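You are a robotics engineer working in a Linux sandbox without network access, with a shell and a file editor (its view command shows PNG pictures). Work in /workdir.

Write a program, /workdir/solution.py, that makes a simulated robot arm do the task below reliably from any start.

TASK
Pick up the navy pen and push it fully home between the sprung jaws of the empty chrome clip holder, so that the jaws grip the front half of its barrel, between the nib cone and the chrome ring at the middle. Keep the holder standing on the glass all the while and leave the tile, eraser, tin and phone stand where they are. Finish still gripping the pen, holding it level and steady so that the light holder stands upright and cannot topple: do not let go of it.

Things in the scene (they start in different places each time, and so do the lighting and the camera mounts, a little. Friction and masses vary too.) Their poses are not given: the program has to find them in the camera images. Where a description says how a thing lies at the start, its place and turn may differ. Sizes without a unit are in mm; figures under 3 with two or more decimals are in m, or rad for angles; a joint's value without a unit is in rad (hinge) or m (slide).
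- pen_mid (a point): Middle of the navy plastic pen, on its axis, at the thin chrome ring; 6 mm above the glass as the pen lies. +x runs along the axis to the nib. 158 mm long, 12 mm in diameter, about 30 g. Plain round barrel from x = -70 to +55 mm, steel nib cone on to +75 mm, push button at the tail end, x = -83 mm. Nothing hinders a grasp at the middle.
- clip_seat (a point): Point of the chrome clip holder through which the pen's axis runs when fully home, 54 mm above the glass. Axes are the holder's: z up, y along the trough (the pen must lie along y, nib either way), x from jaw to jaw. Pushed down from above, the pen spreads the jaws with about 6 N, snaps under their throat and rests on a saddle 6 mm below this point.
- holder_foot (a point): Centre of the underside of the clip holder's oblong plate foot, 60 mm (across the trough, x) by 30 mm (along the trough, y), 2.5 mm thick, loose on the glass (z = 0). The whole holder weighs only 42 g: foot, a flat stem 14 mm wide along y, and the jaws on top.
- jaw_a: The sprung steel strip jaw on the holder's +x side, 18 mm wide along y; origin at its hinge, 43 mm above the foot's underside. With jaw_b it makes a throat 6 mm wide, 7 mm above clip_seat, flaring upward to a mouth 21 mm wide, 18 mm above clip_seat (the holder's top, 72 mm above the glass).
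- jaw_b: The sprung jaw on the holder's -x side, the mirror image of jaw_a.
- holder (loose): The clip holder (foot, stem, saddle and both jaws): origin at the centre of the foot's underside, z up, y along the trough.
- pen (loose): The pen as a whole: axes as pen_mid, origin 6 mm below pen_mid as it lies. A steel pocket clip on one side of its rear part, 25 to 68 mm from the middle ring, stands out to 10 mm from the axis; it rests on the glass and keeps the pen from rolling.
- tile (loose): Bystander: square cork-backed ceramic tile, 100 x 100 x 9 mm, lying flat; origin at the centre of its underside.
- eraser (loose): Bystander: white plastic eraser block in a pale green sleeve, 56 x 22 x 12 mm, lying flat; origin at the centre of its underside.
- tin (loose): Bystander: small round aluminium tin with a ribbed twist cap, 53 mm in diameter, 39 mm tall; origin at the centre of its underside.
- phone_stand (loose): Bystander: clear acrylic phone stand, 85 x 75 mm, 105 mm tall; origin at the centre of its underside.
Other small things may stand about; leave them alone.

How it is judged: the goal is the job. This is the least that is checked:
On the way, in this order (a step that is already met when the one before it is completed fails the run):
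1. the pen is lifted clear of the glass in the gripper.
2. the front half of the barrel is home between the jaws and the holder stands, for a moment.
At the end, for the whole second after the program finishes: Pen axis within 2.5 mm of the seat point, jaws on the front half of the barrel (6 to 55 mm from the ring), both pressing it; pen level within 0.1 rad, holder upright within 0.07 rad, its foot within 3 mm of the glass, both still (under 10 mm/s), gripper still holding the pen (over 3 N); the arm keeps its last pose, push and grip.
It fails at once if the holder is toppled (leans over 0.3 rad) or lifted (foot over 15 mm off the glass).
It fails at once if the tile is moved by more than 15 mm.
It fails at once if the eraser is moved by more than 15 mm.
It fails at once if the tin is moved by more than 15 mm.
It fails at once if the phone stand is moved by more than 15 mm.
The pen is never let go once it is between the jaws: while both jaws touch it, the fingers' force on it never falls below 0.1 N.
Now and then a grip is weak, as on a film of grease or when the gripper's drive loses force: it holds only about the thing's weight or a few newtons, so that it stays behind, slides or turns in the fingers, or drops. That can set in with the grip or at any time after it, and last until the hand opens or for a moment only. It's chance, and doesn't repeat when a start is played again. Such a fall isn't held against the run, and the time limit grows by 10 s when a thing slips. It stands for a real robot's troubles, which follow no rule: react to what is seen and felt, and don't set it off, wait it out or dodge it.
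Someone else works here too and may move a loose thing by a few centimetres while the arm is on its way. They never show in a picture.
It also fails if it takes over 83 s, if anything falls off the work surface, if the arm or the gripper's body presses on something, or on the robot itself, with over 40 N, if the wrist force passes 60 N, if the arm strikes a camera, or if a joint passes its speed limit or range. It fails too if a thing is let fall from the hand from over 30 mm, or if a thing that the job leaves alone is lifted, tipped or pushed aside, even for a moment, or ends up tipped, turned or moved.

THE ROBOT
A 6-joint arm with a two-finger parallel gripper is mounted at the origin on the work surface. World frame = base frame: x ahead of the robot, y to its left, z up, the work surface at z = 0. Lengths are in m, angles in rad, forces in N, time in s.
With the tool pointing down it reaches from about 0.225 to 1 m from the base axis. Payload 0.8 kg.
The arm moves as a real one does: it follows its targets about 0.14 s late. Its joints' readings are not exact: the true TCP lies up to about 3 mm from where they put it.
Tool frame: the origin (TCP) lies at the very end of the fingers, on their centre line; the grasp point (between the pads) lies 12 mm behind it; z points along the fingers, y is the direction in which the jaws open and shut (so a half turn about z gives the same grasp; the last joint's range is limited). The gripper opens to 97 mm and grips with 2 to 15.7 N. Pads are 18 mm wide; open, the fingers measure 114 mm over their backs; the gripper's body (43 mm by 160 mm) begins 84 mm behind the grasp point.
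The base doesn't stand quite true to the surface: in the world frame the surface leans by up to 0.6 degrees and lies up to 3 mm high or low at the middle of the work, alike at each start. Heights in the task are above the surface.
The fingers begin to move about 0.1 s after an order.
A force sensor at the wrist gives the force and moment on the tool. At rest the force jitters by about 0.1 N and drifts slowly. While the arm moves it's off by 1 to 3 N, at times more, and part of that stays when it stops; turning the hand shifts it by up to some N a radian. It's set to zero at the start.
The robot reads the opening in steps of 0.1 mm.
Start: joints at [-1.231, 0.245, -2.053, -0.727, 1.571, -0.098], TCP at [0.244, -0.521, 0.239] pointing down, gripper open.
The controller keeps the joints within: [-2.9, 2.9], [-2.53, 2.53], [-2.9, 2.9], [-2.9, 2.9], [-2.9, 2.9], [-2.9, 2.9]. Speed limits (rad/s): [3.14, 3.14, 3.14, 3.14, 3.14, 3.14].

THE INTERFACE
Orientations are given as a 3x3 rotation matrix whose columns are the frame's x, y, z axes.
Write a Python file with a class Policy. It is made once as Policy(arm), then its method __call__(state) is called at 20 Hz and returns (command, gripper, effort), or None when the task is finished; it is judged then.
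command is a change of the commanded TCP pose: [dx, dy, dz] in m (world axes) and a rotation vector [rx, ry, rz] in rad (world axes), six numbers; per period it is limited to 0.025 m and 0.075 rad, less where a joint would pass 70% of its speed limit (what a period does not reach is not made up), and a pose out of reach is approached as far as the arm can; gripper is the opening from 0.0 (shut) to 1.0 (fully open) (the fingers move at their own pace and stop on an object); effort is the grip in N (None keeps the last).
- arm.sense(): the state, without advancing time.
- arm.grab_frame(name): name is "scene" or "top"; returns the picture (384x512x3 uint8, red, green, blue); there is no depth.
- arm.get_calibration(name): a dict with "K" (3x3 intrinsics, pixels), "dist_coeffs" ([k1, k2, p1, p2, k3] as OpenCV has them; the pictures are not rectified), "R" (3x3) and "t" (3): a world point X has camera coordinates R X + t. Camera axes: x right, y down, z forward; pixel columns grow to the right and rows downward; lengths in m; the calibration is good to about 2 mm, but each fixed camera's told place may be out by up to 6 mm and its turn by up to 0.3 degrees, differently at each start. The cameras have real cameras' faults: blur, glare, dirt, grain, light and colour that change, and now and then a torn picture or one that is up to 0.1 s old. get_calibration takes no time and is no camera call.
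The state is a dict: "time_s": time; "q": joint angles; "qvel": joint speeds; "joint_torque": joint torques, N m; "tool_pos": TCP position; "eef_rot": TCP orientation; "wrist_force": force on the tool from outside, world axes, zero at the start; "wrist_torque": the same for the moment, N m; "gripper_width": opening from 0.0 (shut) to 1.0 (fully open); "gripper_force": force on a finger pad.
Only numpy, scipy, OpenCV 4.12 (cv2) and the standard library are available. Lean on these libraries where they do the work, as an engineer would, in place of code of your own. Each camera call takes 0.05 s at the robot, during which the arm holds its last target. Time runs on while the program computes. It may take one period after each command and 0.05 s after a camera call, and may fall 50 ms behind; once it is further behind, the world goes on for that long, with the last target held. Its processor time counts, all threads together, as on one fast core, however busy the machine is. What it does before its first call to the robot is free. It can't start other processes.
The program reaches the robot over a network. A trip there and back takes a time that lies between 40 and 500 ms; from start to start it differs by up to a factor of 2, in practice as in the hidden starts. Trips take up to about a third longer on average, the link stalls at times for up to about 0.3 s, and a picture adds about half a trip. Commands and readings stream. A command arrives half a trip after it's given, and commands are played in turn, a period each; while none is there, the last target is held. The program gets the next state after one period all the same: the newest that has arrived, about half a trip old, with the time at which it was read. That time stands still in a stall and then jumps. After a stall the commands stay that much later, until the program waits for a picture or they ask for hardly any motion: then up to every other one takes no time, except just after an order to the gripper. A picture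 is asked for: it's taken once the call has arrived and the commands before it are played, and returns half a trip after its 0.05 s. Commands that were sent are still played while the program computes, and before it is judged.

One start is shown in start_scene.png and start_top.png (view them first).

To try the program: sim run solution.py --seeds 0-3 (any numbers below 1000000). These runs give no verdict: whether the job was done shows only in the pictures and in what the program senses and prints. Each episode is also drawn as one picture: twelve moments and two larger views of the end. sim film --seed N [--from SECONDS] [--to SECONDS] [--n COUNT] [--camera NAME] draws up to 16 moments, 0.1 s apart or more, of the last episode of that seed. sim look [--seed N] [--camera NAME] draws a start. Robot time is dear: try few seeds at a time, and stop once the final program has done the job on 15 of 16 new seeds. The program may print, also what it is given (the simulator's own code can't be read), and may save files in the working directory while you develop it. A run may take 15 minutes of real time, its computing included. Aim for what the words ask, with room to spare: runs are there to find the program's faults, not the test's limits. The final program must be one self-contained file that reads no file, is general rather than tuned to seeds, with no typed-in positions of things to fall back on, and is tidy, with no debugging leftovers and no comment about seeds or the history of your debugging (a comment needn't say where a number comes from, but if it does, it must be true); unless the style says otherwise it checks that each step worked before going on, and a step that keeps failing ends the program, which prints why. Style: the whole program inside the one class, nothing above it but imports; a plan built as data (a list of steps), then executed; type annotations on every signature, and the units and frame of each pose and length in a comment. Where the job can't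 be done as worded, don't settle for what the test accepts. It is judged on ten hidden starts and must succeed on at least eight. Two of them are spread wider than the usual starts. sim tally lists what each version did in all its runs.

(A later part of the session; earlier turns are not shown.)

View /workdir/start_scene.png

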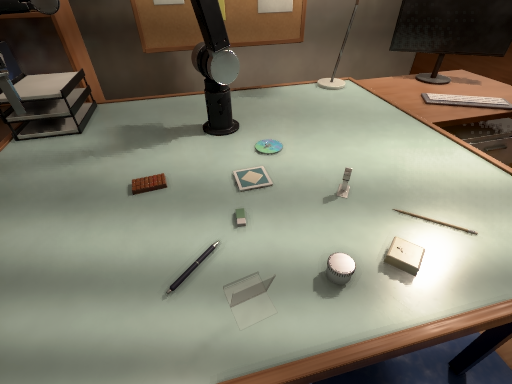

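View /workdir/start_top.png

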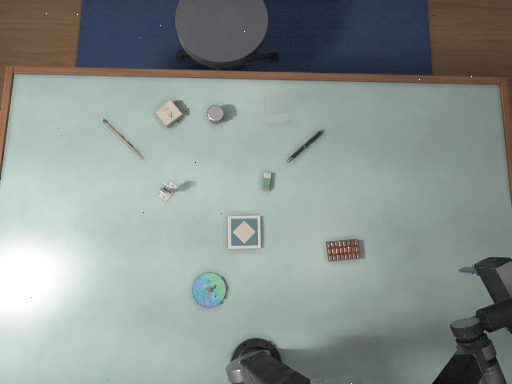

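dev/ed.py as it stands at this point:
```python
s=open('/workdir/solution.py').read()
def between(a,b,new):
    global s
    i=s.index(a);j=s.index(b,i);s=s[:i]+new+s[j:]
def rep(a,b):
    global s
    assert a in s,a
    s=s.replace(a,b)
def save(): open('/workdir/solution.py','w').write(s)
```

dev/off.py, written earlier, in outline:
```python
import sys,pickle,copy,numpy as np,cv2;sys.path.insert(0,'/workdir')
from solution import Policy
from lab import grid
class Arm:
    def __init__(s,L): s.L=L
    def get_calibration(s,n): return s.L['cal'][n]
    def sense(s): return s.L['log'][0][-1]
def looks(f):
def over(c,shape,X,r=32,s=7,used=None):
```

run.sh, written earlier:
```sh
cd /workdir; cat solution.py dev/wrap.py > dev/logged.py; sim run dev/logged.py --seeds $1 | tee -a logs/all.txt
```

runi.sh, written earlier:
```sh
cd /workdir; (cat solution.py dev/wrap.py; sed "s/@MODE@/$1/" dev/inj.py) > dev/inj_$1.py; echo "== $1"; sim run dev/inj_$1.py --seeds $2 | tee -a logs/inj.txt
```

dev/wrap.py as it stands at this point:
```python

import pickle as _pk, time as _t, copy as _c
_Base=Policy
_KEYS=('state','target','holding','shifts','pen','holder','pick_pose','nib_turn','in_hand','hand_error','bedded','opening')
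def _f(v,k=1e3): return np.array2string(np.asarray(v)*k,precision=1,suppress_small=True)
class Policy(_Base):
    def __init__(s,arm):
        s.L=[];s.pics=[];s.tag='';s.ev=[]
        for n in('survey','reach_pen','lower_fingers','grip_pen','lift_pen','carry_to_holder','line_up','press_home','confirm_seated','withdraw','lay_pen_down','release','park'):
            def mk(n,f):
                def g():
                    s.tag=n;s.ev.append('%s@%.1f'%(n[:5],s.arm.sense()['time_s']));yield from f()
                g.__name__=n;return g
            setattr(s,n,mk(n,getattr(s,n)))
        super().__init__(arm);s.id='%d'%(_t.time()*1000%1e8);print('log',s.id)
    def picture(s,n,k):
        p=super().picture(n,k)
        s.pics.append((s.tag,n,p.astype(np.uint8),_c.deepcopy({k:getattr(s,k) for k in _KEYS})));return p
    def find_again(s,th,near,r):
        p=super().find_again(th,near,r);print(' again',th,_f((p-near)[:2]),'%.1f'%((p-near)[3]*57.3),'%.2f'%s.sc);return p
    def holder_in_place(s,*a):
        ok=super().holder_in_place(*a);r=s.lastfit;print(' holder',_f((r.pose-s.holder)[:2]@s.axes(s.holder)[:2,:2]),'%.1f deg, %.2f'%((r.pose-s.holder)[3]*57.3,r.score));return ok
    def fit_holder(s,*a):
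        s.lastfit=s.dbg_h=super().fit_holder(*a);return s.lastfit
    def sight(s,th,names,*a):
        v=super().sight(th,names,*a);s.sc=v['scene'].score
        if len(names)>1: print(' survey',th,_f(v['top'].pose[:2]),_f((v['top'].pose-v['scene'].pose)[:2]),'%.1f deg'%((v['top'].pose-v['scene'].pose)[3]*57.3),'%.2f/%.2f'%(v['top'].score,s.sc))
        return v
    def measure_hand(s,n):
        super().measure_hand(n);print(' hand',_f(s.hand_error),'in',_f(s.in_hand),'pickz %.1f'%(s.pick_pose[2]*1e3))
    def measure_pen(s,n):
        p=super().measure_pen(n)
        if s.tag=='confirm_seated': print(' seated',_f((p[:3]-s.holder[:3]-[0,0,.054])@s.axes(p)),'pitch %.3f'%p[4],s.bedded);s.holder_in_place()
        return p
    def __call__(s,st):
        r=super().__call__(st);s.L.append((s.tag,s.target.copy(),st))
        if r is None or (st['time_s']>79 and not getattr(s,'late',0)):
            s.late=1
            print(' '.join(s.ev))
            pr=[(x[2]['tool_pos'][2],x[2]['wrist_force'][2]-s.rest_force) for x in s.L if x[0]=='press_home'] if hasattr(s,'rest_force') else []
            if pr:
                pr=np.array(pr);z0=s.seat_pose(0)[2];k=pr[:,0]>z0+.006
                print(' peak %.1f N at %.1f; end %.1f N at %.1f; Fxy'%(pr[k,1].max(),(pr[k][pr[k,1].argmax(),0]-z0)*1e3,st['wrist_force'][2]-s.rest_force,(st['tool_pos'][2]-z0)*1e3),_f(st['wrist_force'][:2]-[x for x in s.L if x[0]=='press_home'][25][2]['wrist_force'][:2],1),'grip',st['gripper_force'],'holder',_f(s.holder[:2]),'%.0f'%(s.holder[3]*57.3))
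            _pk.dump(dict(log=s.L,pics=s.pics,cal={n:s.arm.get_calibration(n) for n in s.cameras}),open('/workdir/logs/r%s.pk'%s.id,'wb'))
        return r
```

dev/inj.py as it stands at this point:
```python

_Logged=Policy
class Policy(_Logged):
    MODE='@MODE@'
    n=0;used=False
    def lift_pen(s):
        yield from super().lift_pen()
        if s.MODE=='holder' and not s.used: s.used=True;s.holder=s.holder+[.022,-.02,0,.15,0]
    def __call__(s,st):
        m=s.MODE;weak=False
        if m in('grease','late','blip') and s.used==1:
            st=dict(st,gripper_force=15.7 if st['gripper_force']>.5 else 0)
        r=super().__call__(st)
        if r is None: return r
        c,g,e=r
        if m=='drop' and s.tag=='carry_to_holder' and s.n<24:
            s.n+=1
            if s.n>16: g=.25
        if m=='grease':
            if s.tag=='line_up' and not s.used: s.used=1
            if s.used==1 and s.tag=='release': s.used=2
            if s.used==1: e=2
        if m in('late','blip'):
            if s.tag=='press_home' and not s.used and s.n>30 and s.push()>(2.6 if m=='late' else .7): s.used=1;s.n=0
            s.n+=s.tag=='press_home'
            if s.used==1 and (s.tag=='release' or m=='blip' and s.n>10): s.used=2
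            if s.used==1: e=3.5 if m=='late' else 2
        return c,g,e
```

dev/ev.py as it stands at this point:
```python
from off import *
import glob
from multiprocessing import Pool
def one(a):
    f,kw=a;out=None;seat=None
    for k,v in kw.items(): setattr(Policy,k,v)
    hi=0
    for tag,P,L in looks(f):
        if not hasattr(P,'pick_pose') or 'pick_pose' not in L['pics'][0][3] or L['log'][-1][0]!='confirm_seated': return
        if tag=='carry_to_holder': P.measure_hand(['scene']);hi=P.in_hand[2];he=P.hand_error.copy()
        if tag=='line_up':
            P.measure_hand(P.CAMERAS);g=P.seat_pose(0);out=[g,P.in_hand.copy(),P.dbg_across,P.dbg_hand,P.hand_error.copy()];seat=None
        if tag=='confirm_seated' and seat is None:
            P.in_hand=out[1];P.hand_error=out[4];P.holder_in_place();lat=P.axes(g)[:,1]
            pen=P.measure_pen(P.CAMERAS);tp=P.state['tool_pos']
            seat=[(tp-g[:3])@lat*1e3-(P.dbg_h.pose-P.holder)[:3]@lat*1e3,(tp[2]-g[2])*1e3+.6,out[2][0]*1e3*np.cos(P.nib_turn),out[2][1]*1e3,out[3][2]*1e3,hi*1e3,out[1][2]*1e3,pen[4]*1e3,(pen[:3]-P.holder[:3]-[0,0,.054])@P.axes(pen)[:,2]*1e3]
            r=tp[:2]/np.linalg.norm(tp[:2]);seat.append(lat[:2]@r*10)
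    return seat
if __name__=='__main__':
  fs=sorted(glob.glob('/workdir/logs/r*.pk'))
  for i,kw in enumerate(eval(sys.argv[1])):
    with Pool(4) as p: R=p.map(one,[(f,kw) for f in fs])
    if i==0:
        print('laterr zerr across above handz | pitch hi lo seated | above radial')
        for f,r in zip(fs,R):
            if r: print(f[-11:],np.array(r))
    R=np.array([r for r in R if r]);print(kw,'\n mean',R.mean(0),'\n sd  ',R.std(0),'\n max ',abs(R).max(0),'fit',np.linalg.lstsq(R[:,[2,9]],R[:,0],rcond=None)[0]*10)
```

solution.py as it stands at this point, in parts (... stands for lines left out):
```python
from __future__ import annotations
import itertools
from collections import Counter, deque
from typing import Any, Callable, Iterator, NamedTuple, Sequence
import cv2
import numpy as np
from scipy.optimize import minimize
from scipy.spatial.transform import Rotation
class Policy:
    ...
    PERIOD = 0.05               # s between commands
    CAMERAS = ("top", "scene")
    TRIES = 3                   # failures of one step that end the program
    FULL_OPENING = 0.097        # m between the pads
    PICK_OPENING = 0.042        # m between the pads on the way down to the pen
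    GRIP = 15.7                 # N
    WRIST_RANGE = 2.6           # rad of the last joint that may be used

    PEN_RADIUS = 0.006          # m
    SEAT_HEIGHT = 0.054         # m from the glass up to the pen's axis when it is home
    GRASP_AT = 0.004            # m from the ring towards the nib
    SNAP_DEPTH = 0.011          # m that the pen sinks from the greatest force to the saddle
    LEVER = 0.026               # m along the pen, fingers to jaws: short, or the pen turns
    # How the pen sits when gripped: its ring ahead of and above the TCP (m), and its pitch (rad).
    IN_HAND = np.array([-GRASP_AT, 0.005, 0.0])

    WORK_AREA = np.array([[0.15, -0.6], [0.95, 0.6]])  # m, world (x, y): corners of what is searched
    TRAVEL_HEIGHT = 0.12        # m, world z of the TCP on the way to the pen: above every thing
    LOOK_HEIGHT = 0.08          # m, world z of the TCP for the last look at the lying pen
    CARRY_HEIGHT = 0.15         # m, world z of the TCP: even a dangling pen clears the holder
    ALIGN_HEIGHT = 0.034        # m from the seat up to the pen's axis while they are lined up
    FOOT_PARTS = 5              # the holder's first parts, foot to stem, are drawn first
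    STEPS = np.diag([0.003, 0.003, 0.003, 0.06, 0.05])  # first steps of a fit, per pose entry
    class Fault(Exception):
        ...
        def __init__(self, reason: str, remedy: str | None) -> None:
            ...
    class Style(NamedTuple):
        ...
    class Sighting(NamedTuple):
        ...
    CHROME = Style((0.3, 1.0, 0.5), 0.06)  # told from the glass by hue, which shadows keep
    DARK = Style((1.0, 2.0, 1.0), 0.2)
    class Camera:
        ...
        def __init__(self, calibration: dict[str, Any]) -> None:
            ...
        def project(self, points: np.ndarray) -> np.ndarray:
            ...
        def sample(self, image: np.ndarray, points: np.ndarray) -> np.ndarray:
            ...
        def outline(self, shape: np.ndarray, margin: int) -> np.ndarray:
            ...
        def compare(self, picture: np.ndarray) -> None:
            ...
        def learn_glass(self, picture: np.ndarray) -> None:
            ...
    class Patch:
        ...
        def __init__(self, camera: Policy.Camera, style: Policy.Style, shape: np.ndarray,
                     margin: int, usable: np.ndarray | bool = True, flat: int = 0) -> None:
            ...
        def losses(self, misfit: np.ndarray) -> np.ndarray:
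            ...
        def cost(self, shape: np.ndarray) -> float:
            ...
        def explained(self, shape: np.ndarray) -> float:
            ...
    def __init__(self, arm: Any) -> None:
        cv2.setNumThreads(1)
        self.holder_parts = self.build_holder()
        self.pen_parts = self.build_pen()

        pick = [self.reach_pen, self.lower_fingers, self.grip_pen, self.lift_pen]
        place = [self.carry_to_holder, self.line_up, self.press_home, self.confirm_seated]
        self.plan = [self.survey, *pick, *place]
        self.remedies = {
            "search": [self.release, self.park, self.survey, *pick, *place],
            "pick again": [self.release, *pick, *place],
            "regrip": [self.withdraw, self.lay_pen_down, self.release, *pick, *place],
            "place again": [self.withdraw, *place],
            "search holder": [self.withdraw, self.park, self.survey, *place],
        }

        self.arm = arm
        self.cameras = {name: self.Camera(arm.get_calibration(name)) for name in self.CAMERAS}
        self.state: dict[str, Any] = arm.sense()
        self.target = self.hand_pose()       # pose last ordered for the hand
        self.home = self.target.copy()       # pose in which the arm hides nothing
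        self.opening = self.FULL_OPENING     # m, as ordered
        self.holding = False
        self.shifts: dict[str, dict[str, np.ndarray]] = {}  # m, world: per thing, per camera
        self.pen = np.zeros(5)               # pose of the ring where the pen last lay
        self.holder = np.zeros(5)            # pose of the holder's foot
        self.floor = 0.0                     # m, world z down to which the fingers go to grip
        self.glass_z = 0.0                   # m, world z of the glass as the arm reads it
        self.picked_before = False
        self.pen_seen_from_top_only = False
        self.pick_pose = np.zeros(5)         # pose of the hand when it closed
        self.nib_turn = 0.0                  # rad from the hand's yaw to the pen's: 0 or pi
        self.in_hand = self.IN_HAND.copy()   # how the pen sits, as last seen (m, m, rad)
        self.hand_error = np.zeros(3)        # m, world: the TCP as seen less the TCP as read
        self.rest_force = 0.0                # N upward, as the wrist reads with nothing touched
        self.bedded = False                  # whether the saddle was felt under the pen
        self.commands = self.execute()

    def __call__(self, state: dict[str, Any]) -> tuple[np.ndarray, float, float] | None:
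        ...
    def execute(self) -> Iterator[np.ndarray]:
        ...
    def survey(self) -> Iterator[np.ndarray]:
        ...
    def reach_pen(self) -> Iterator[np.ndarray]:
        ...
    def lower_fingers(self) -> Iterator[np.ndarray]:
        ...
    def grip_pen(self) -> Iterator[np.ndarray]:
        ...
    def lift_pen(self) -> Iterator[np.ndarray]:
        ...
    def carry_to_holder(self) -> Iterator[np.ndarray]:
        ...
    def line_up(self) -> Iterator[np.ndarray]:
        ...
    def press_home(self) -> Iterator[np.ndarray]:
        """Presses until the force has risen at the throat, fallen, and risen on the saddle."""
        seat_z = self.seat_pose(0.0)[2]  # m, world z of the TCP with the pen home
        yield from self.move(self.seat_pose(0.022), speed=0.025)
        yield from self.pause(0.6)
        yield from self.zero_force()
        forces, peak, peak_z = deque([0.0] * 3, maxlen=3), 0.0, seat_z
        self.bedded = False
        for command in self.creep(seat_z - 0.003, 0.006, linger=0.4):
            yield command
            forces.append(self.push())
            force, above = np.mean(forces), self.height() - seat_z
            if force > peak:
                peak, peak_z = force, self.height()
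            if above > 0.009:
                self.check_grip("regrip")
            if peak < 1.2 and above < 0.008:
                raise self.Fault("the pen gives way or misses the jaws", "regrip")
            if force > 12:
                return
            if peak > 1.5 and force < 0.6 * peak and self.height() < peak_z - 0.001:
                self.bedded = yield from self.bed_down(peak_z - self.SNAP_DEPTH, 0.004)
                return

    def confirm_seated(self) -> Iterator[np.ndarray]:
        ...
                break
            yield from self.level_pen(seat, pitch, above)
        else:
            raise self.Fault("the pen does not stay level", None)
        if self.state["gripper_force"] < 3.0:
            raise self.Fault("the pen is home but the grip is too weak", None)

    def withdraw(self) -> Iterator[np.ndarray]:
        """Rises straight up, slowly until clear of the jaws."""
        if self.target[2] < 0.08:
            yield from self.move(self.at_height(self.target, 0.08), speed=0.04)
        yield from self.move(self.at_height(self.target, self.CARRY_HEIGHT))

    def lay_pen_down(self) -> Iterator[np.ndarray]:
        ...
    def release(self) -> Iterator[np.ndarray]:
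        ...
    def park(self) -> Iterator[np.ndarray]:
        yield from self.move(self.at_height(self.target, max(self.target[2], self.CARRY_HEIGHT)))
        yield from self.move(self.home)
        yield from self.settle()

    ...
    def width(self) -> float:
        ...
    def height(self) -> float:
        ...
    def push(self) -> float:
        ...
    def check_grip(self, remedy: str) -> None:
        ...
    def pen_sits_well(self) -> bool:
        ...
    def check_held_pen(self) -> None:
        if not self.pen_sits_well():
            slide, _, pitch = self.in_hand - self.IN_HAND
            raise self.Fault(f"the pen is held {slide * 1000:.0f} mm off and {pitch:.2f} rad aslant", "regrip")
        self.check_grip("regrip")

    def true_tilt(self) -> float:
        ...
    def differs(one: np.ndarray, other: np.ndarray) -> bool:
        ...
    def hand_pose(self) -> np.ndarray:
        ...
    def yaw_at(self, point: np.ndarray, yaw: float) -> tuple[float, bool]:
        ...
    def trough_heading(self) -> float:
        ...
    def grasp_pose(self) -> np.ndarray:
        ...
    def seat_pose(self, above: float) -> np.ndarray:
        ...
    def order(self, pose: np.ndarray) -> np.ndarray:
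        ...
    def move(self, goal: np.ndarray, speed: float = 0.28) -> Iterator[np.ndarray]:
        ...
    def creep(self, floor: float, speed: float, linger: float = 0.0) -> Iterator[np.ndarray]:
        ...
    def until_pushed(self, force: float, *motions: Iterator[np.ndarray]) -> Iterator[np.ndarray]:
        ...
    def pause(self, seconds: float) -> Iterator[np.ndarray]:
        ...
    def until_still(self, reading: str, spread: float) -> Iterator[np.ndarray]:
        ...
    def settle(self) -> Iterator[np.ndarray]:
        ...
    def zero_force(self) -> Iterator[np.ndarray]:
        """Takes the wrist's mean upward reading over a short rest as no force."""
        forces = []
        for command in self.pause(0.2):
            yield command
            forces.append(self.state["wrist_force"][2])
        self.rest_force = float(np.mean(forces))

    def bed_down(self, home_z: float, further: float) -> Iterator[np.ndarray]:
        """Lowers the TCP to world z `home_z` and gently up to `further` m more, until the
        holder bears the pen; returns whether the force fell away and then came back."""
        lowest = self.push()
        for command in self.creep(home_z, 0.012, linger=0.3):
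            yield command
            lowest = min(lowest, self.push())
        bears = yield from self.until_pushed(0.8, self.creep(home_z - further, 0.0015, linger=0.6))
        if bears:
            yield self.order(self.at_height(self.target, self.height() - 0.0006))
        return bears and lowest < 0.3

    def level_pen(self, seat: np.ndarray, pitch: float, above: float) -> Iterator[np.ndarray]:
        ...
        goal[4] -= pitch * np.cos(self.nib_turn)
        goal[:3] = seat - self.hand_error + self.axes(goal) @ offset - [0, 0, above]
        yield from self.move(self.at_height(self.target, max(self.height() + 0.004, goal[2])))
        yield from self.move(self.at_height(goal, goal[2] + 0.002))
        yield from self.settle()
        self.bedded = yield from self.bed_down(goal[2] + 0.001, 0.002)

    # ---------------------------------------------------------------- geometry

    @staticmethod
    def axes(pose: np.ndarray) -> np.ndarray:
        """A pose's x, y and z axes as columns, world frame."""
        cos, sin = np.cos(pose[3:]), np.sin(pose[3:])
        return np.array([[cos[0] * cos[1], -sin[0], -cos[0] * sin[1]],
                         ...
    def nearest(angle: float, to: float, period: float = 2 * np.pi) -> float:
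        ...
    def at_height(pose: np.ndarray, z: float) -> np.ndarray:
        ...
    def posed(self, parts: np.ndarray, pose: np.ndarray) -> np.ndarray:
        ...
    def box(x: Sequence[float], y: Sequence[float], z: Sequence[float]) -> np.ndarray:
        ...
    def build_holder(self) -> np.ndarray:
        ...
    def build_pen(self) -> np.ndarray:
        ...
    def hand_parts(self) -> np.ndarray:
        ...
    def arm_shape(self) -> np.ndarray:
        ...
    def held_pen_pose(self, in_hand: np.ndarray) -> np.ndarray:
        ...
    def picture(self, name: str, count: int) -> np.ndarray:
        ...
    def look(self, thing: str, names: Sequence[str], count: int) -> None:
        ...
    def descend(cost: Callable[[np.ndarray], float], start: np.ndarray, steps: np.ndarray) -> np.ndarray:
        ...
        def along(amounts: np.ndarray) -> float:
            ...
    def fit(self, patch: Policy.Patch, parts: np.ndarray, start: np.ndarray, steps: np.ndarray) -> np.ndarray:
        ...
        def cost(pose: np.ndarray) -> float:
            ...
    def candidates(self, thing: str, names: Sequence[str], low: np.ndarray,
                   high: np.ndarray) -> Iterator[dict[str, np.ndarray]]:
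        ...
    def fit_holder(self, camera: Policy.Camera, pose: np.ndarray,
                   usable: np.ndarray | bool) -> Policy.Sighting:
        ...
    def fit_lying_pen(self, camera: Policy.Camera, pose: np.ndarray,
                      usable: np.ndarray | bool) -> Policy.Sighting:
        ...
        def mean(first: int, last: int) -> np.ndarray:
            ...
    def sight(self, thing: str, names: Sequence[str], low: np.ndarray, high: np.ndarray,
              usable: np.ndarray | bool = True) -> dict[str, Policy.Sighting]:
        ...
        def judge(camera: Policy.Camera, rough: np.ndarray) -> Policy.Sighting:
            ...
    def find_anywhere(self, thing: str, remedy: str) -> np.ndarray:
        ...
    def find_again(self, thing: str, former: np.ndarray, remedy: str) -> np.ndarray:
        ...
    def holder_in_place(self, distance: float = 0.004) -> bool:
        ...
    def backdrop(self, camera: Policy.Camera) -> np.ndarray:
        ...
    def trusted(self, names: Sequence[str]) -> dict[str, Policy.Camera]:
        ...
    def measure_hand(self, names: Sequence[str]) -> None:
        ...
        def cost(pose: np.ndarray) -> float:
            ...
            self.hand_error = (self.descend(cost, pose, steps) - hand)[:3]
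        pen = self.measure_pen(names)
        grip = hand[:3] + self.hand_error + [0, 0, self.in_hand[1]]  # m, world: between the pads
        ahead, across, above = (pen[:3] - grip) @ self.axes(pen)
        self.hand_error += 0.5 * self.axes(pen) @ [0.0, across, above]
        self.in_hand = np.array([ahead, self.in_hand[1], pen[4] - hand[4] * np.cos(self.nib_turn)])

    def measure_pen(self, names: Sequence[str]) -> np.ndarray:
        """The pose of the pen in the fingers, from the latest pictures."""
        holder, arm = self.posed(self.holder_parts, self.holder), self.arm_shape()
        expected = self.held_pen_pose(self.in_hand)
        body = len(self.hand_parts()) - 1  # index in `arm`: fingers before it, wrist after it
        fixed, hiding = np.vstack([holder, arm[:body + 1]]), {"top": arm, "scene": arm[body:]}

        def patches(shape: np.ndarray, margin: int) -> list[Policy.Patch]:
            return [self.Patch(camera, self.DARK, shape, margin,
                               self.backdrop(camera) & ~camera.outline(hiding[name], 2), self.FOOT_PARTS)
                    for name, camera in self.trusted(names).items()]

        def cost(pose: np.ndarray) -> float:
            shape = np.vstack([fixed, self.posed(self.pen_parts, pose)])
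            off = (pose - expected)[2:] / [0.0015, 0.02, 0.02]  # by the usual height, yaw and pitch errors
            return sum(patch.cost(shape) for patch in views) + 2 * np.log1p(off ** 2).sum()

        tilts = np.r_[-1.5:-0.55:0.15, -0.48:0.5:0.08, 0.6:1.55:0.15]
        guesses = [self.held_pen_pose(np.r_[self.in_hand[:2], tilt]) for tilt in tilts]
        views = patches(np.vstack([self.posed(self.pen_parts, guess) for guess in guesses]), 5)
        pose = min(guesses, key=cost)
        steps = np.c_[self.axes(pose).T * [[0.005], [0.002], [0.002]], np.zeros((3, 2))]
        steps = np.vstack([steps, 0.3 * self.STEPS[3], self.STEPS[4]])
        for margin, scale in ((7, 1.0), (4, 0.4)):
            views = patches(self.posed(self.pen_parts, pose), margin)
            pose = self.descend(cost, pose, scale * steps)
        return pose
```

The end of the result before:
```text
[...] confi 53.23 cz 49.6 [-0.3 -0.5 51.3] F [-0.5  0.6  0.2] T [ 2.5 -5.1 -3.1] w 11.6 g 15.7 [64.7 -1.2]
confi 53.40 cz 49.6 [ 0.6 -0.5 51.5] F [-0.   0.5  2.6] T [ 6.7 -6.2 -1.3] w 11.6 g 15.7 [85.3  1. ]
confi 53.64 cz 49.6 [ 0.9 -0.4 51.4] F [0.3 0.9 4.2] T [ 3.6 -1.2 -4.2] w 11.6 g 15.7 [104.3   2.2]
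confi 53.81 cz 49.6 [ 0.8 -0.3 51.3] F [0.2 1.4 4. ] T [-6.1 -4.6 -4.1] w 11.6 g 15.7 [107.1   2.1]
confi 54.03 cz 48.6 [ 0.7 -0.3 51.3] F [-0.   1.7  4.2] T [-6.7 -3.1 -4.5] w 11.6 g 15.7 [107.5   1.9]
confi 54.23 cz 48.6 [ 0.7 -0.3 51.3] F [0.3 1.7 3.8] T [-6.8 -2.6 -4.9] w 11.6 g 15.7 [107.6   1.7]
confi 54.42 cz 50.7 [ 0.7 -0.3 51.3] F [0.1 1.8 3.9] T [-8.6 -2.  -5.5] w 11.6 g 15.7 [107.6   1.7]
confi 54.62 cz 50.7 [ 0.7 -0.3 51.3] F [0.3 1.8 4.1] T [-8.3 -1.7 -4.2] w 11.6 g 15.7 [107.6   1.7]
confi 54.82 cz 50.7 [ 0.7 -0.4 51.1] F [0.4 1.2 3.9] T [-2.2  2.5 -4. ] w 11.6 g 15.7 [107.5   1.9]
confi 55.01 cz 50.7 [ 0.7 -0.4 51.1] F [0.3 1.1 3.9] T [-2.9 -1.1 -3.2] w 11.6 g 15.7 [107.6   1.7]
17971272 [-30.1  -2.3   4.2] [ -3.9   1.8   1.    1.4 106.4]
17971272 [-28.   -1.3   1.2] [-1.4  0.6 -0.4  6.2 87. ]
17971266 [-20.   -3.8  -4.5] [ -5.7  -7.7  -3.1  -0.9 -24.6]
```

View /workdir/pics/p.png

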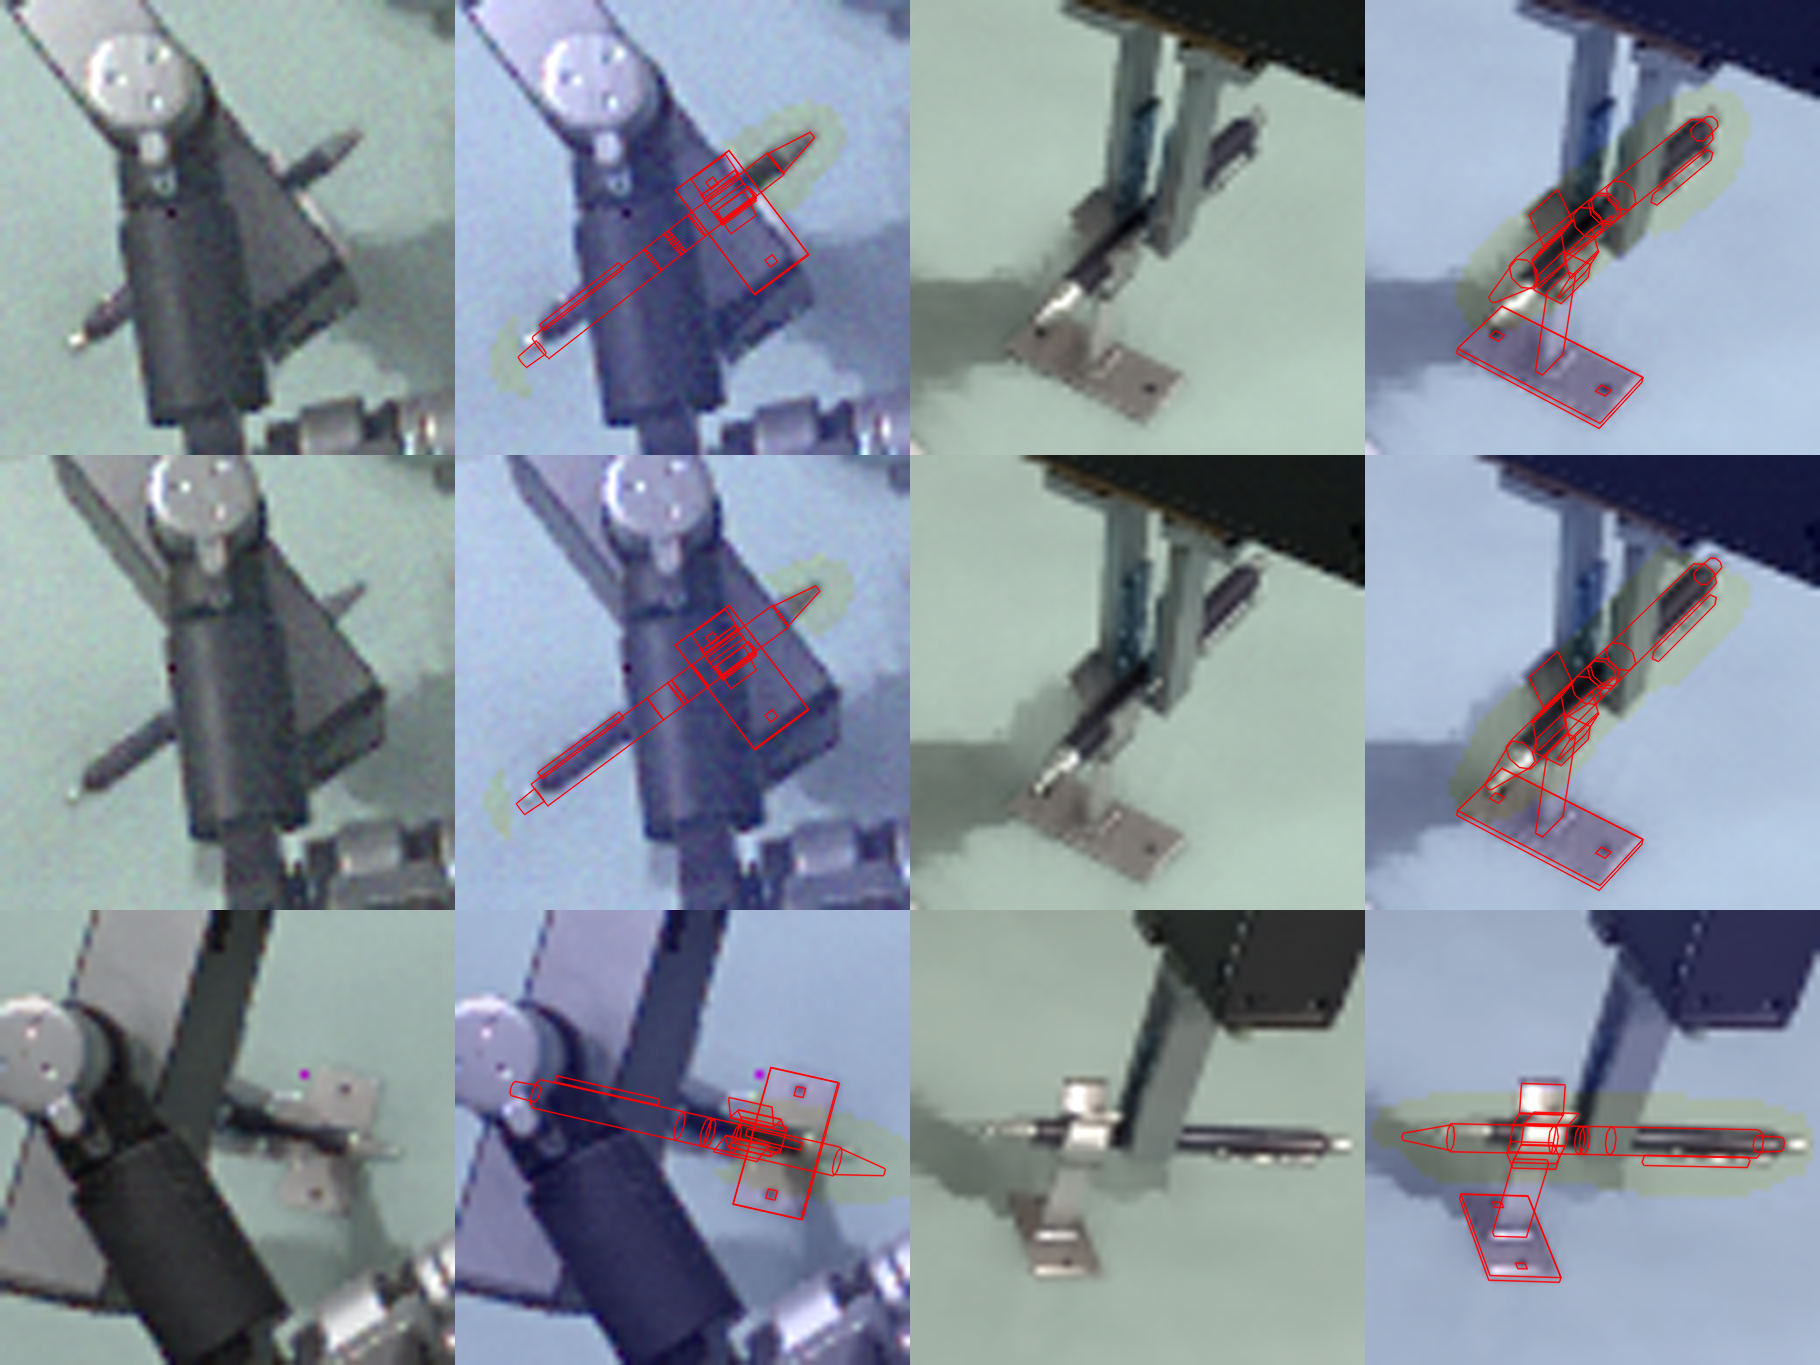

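```bash
cd /workdir/dev; cat > dep.py <<'E'
import pickle,glob,numpy as np
np.set_printoptions(precision=1,suppress=True,linewidth=200);R=[]
for f in sorted(glob.glob('../logs/r*.pk')):
    L=pickle.load(open(f,'rb'))['log'];ix=[i for i,x in enumerate(L) if x[0]=='press_home']
    if not ix or f<'../logs/r1669': continue
    e=ix[-1];b=e
    while L[b-1][0]=='press_home': b-=1
    S=[x[2] for x in L[b:e+8]];z=np.array([s['tool_pos'][2] for s in S])*1e3;F=np.array([s['wrist_force'][2] for s in S]);F-=F[22:32].mean()
    G=np.convolve(F,np.ones(3)/3)[:len(F)];n=e-b;m=z>z[n]+5
    pk=np.argmax(G*m);up=[z[30+np.argmax(G[30:]>t)] for t in(1,1.5,2)];dn=z[pk+np.argmax(G[pk:]<.6*G[pk])];lo=G[pk:n].min()
    r=np.r_[up,z[pk],dn]-z[n];R.append(r);print(f[-11:],r,'peak %.1f low %.2f'%(G[pk],lo),'hang %.1fs'%(S[n]['time_s']-S[pk+np.argmax(G[pk:]<0)]['time_s']),'from %.1f mm'%(z[pk+np.argmax(G[pk:]<0)]-z[n]))
R=np.array(R);print(R.mean(0),R.std(0),R.max(0),R.min(0))
E
python3 dep.py
```

```text
16694913.pk [13.4 13.1 12.6 10.9  8.5] peak 3.4 low -0.59 hang 2.2s from 5.2 mm
16694952.pk [13.3 12.9 12.1 10.8  7.6] peak 3.2 low -0.23 hang 1.9s from 3.9 mm
16694998.pk [13.3 13.3 12.8 10.9  8.3] peak 3.4 low -0.55 hang 2.1s from 4.7 mm
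16754915.pk [13.4 12.4 11.8 10.   8.6] peak 3.0 low -0.79 hang 1.8s from 5.5 mm
16755007.pk [13.4 13.1 12.5 10.8  8.5] peak 3.2 low -0.80 hang 2.0s from 5.3 mm
16755047.pk [13.5 13.3 13.1 11.3  7.5] peak 3.2 low -0.61 hang 2.5s from 5.7 mm
16755084.pk [13.2 12.6 12.  10.6  7.4] peak 2.8 low -0.95 hang 2.1s from 5.3 mm
16782134.pk [13.5 13.2 12.6 10.2  7.5] peak 3.1 low -0.68 hang 1.8s from 4.8 mm
16786303.pk [13.4 13.3 13.  10.5  7.1] peak 3.6 low -0.75 hang 2.0s from 5.0 mm
16799514.pk [13.3 13.3 13.1 10.7  7.8] peak 3.4 low -0.47 hang 2.0s from 4.9 mm
16810662.pk [13.4 13.2 12.9 10.6  8. ] peak 3.5 low -0.34 hang 2.0s from 5.1 mm
17272902.pk [13.5 13.1 12.8 10.8  8. ] peak 3.7 low -0.49 hang 1.2s from 3.7 mm
17341622.pk [13.4 13.2 13.1 11.1  8.6] peak 3.5 low -0.81 hang 1.5s from 4.7 mm
17440007.pk [13.2 13.1 12.1 10.6  7.8] peak 3.3 low -0.79 hang 1.1s from 5.1 mm
17530025.pk [13.5 13.3 13.  10.7  8. ] peak 3.4 low -0.42 hang 1.0s from 4.7 mm
17630501.pk [13.3 12.7 12.  11.   7.9] peak 2.8 low -0.91 hang 1.3s from 5.1 mm
17971266.pk [13.5 13.2 13.   9.9  8. ] peak 2.9 low -0.75 hang 0.6s from 5.5 mm
17971272.pk [13.5 13.3 12.4 10.7  8.8] peak 3.4 low -0.56 hang 1.2s from 5.4 mm
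17971292.pk [13.5 13.3 12.5 10.4  7.3] peak 3.0 low -0.55 hang 1.2s from 5.0 mm
17971387.pk [13.3 13.1 13.  10.9  8.1] peak 3.3 low -0.77 hang 1.1s from 4.9 mm
18001776.pk [13.4 13.2 12.9 10.8  7.6] peak 3.2 low -0.52 hang 1.3s from 5.6 mm
18002803.pk [13.5 13.1 12.3 10.9  7.4] peak 3.1 low -0.34 hang 1.1s from 2.9 mm
18002813.pk [13.5 13.5 13.4 10.4  7.7] peak 3.4 low -0.53 hang 1.1s from 4.8 mm
18026182.pk [13.5 13.2 12.8 10.5  8.3] peak 3.5 low -0.47 hang 1.0s from 4.8 mm
[13.4 13.1 12.7 10.7  7.9] [0.1 0.2 0.4 0.3 0.5] [13.5 13.5 13.4 11.3  8.8] [13.2 12.4 11.8  9.9  7.1]
```

```bash
cd /workdir/dev; python3 - <<'E'
from ed import *
rep("    SNAP_DEPTH = 0.011          # m that the pen sinks from the greatest force to the saddle","    SNAP_DEPTH = 0.0136         # m that a level pen sinks from meeting the jaws to the saddle")
rep("        self.bedded = False                  # whether the saddle was felt under the pen\n","""        self.home_z = 0.0                    # m, world z of the TCP with a level pen home, as felt
        self.sunk = 0.0                      # m by which the TCP went below that
        self.bedded = False                  # whether the saddle was felt under the pen
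""")
rep("self.home = self.target.copy()       #","self.parked = self.target.copy()     #");rep("self.move(self.home)","self.move(self.parked)")
between("        forces, peak, peak_z = deque","    def withdraw(",'''        forces, peak = deque([0.0] * 3, maxlen=3), 0.0
        self.home_z, self.bedded = seat_z, False
        for command in self.creep(seat_z - 0.003, 0.006, linger=0.4):
            yield command
            forces.append(self.push())
            force, above = np.mean(forces), self.height() - seat_z
            peak = max(peak, force)
            if peak < 1.5 and force < 1.0:
                self.home_z = self.height() - self.SNAP_DEPTH
            if above > 0.010:
                self.check_grip("regrip")
            if peak < 1.2 and above < 0.007:
                raise self.Fault("the pen gives way or misses the jaws", "regrip")
            if force > 12:
                break
            if peak > 1.5 and force < 0.6 * peak:
                yield from self.bed_down(0.004)
                return
        self.sunk = self.home_z - self.height()

    def confirm_seated(self) -> Iterator[np.ndarray]:
        """Checks that the pen is in, and levels it if it has turned in the fingers.

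        A pen in the jaws would take the holder up with it, so the hand is withdrawn only
        when neither the feel nor the pictures say that it is in. The pictures show a gross
        turn; a slight one shows in how far the hand sank before the holder bore the pen.
        """
        yield from self.settle()
        self.look("holder", self.CAMERAS, 3)
        pitch = self.measure_pen(self.CAMERAS, refine=False)[4]
        above = self.height() - self.home_z + self.LEVER * np.tan(pitch)  # m, pen's axis over the seat
        self.bedded = self.bedded and pitch < 0.2
        if not self.bedded and not (above < 0.009 and self.holder_in_place(0.007)):
            raise self.Fault("the pen did not go into the jaws", "regrip")
        for attempt in range(self.TRIES + 1):
            if self.bedded or attempt:
                if abs(self.sunk) < 0.001:
                    break
                edge = self.LEVER - np.copysign(0.009, self.sunk)  # m to the saddle's edge that bears
                pitch = self.sunk / edge
            if attempt == self.TRIES:
                raise self.Fault("the pen does not stay level", None)
            print(f"levelling the pen by {pitch:.2f} rad")
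            yield from self.level_pen(pitch)
        if self.state["gripper_force"] < 3.0:
            raise self.Fault("the pen is home but the grip is too weak", None)

''')
between("    def bed_down(","    # ---------------------------------------------------------------- geometry",'''    def bed_down(self, further: float) -> Iterator[np.ndarray]:
        """Lowers the pen home and gently up to `further` m more, until the holder bears it."""
        yield from self.creep(self.home_z, 0.012)
        lowest = np.inf
        for command in self.pause(0.4):
            yield command
            lowest = min(lowest, self.push())
        bears = yield from self.until_pushed(0.8, self.creep(self.home_z - further, 0.0015, linger=0.6))
        self.bedded = bears and lowest < 0.4  # the force fell away behind the throat and came back
        self.sunk = self.home_z - self.height()
        if bears:
            yield self.order(self.at_height(self.target, self.height() - 0.0006))

    def level_pen(self, pitch: float) -> Iterator[np.ndarray]:
        """Unloads the pen, turns the hand against the pen's `pitch` (rad) and beds it again."""
        yield from self.move(self.at_height(self.target, max(self.home_z, self.height()) + 0.003))
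        yield from self.settle()
        yield from self.move(self.target - [0, 0, 0, 0, pitch * np.cos(self.nib_turn)])
        yield from self.settle()
        yield from self.bed_down(0.0015)
        yield from self.settle()

''')
rep('''    def measure_pen(self, names: Sequence[str]) -> np.ndarray:
        """The pose of the pen in the fingers, from the latest pictures."""''','''    def measure_pen(self, names: Sequence[str], refine: bool = True) -> np.ndarray:
        """The pose of the pen in the fingers, from the latest pictures; unless refined,
        only its turn about the pads is sought."""''')
rep('''        pose = min(guesses, key=cost)
''','''        pose = min(guesses, key=cost)
        if not refine:
            return pose
''')
rep("np.r_[-1.5:-0.55:0.15, -0.48:0.5:0.08, 0.6:1.55:0.15]","np.r_[-1.5:-0.55:0.15, -0.5:0.51:0.05, 0.6:1.55:0.15]")
rep('''            raise self.Fault(f"the pen is held {slide * 1000:.0f} mm off and {pitch:.2f} rad aslant", "regrip")''','''            raise self.Fault(f"the pen sits {slide * 1000:.0f} mm off, {pitch:.2f} rad aslant", "regrip")''')
save()
w=open('wrap.py').read()
w=w.replace("def measure_pen(s,n):","def measure_pen(s,n,**k):").replace("super().measure_pen(n)","super().measure_pen(n,**k)").replace("s.bedded);s.holder_in_place()","s.bedded,'sunk %.1f'%(s.sunk*1e3));s.holder_in_place()")
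w=w.replace("    def measure_hand(","""    def level_pen(s,p):
        yield from super().level_pen(p);print(' after levelling',s.bedded,'sunk %.1f'%(s.sunk*1e3));s.look('holder',s.CAMERAS,3);s.measure_pen(s.CAMERAS)
    def measure_hand(""")
open('wrap.py','w').write(w)
t=open('inj.py').read()
t=t.replace("if m in('grease','late','blip')","if m in('grease','late','blip','after','short')").replace("        return c,g,e","""        if m=='short':
            if s.tag=='press_home' and not s.used and s.n>30 and s.push()>2: s.used=1;s.n=0
            s.n+=s.tag=='press_home'
            if s.used==1 and s.n>4: s.used=2
            if s.used==1: e=2
        if m=='after':
            if s.tag=='press_home' and not s.used and s.n>30 and s.push()>2 and s.height()<s.home_z+.0105: s.used=1
            s.n+=s.tag=='press_home'
            if s.used==1 and s.tag=='release': s.used=2
            if s.used==1: e=3.2
        return c,g,e""")
open('inj.py','w').write(t)
E
cat > /tmp/chk.py <<'E'
from off import *
import glob
for f in sorted(glob.glob('/workdir/logs/r*.pk'))[5:]:
    o=[]
    for tag,P,L in looks(f):
        if tag=='confirm_seated': o.append('%.2f'%P.measure_pen(P.CAMERAS,refine=False)[4])
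    print(f[-11:],o,end='; ')
E
cp /tmp/chk.py chk.py; OPENBLAS_NUM_THREADS=1 python3 chk.py; echo; sh run.sh 13; sh runi.sh short 14; sh runi.sh after 15; sh runi.sh grease 19
```

```text
16610528.pk []; 16694913.pk ['-0.00']; 16694952.pk ['0.05']; 16694998.pk ['0.05']; 16754915.pk ['0.00']; 16755007.pk ['0.00']; 16755047.pk ['0.10', '0.03']; 16755084.pk ['0.05']; 16782134.pk ['-0.00']; 16786303.pk ['-0.00']; 16799514.pk ['-0.00']; 16810662.pk ['0.00']; 17272902.pk ['0.05']; 17341622.pk ['0.00']; 17440007.pk ['-0.00']; 17530025.pk ['0.45', '0.05']; 17630501.pk ['0.30', '0.00']; 17971266.pk ['0.00']; 17971272.pk ['0.05', '-0.06']; 17971292.pk ['0.00']; 17971387.pk ['0.05']; 18001776.pk ['0.00']; 18002803.pk ['0.00']; 18002813.pk ['0.00']; 18026182.pk ['0.00']; 
seed 13: ran (43.26 s, 1.72 s of it while the program computed)
  peaks (forces smoothed over 0.04 s; joint_speed as a share of its limit): {'wrist_N': 5.24, 'joint_speed': 0.32}; upsets: ['pen was moved 32 mm at 6.0 s']
  printed:
    log 18204745
     survey holder [597.9 151.4] [4.6 4. ] -1.2 deg 0.68/0.85
     survey pen [ 496.  -122.2] [3.6 0.3] 0.7 deg 0.99/0.93
     again pen [-17.5 -26.4] -0.4 0.91
     again pen [0. 0.] 0.0 0.90
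     again holder [0. 0.] 0.0 0.88
     hand [-0.3  0.3 -0.5] in [-2.3  5.  11.8] pickz 0.8
     holder [-0.2 -0.2] 1.4 deg, 0.87
     hand [-0.6  0.8 -0.4] in [-1.6  5.  15.5] pickz 0.8
     seated [-26.9   0.3   0.8] pitch 0.049 True sunk 0.1
     holder [-0.6 -0.8] 3.1 deg, 0.74
    done: the pen is home and held
    surve@0.0 reach@4.5 lower@12.3 grip_@18.4 lift_@19.7 carry@20.7 line_@25.5 press@30.9 confi@37.4
     peak 3.1 N at 11.5; end 5.2 N at -0.4; Fxy [-1.3  0.4] grip 15.70026308298111 holder [595.6 149.4] 37
seed 13 drawn, picture: /workdir/pics/film_54_13.png
1 run
== short
seed 14: ran (54.06 s, 1.68 s of it while the program computed)
  peaks (forces smoothed over 0.04 s; joint_speed as a share of its limit): {'wrist_N': 2.86, 'joint_speed': 0.23}
  printed:
    log 18244223
     survey holder [636.5 313.2] [-0.8  3. ] -0.2 deg 0.84/1.00
     survey pen [ 659.9 -146.7] [-3.8  2.6] -0.4 deg 0.98/0.86
     again pen [0. 0.] 0.0 0.90
    14.7 s, grip_pen: the grip is only 0.6 N; next: pick again
     again pen [0. 0.] 0.0 0.88
     again holder [0. 0.] 0.0 1.05
     hand [-2.8  1.1  0.1] in [-0.9  5.   8. ] pickz 0.8
     holder [-0.4  0.1] -0.0 deg, 1.03
     hand [-3.6  2.4 -0.6] in [-1.5  5.   1.8] pickz 0.8
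     seated [-27.5  -0.2   5.7] pitch 0.252 False sunk -0.7
     holder [-1.6 -0.3] 0.8 deg, 0.97
     holder [-1.6 -0.3] 0.8 deg, 0.97
    levelling the pen by 0.25 rad
     after levelling True sunk -0.3
     seated [-26.7  -0.4  -1. ] pitch -0.004 True sunk -0.3
     holder [-1.4 -2.7] 0.8 deg, 0.91
    done: the pen is home and held
    surve@0.0 reach@3.5 lower@7.4 grip_@13.4 relea@14.7 reach@15.5 lower@17.3 grip_@23.2 lift_@24.5 carry@25.5 line_@28.7 press@33.7 confi@38.9
     peak 3.4 N at 9.8; end 1.9 N at -1.4; Fxy [-0.1 -0.1] grip 15.699905455112457 holder [636.9 311.7] 147
seed 14 drawn, picture: /workdir/pics/film_55_14.png
1 run
== after
seed 15: ran (45.81 s, 2.17 s of it while the program computed)
  peaks (forces smoothed over 0.04 s; joint_speed as a share of its limit): {'wrist_N': 2.73, 'joint_speed': 0.33}
  printed:
    log 18311638
     survey holder [ 482.7 -286.4] [-6.   0.7] -1.0 deg 0.78/0.77
     survey pen [504.3 288.9] [-8.1  6.8] 0.5 deg 0.92/0.73
     again pen [0. 0.] 0.0 0.73
     again holder [0. 0.] 0.0 0.77
     hand [ 1.5  1.6 -0.4] in [-7.5  5.   7.3] pickz 0.8
     holder [-0.7  0.4] 0.3 deg, 0.74
     hand [ 0.3  1.  -0.9] in [-8.1  5.  17.1] pickz 0.8
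     seated [-34.5  -0.3  -0.1] pitch 0.150 True sunk 2.0
     holder [-0.9 -3.6] -2.4 deg, 0.56
    levelling the pen by 0.12 rad
     after levelling False sunk 0.5
     seated [-33.6   0.7   0.5] pitch 0.054 False sunk 0.5
     holder [-0.1 -0.6] -0.7 deg, 0.71
    done: the pen is home and held
    surve@0.0 reach@3.4 lower@8.4 grip_@14.5 lift_@15.7 carry@16.8 line_@20.2 press@24.4 confi@32.0
     peak 3.5 N at 9.5; end 0.1 N at -1.9; Fxy [ 0.  -0.2] grip 15.7 holder [ 485.7 -286.8] 44
seed 15 drawn, picture: /workdir/pics/film_56_15.png
1 run
== grease
seed 19: ran (59.63 s, 3.6 s of it while the program computed)
  peaks (forces smoothed over 0.04 s; joint_speed as a share of its limit): {'wrist_N': 4.58, 'joint_speed': 0.56}
  printed:
    log 18375659
     survey holder [531.8 310.2] [4.  3.1] 0.9 deg 0.85/0.85
     survey pen [ 421.5 -276.2] [4.3 4.5] -0.1 deg 0.90/0.88
     again pen [0. 0.] 0.0 0.88
     again holder [0. 0.] 0.0 0.85
     hand [-2.   2.8 -1.1] in [0.6 5.  3.7] pickz 0.8
     holder [-0.3  0.2] -0.0 deg, 0.80
     hand [0.  1.1 0. ] in [0.6 5.  8.4] pickz 0.8
    23.4 s, line_up: the grip is only 2.0 N; next: regrip
     again pen [-2.8  1.2] -0.7 0.92
     again holder [0. 0.] 0.0 0.84
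     hand [-1.9  2.8 -1.3] in [-0.4  5.   2.1] pickz 0.8
     holder [-0.8  0.5] -0.7 deg, 0.80
     hand [0.3 1.4 0.2] in [0.4 5.  1. ] pickz 0.8
     seated [-25.1   0.1   0.2] pitch 0.002 True sunk -0.3
     holder [-0.9  0.6] -0.6 deg, 0.58
    done: the pen is home and held
    surve@0.0 reach@4.4 lower@7.7 grip_@13.5 lift_@14.8 carry@15.8 line_@19.6 withd@23.8 lay_p@24.1 relea@29.3 reach@30.1 lower@33.0 grip_@38.8 lift_@40.1 carry@41.1 line_@44.8 press@49.0 confi@55.0
     peak 3.1 N at 11.1; end 2.8 N at 0.4; Fxy [-0.1  0. ] grip 15.700446367263794 holder [529.8 308.7] 170
seed 19 drawn, picture: /workdir/pics/film_57_19.png
1 run
```

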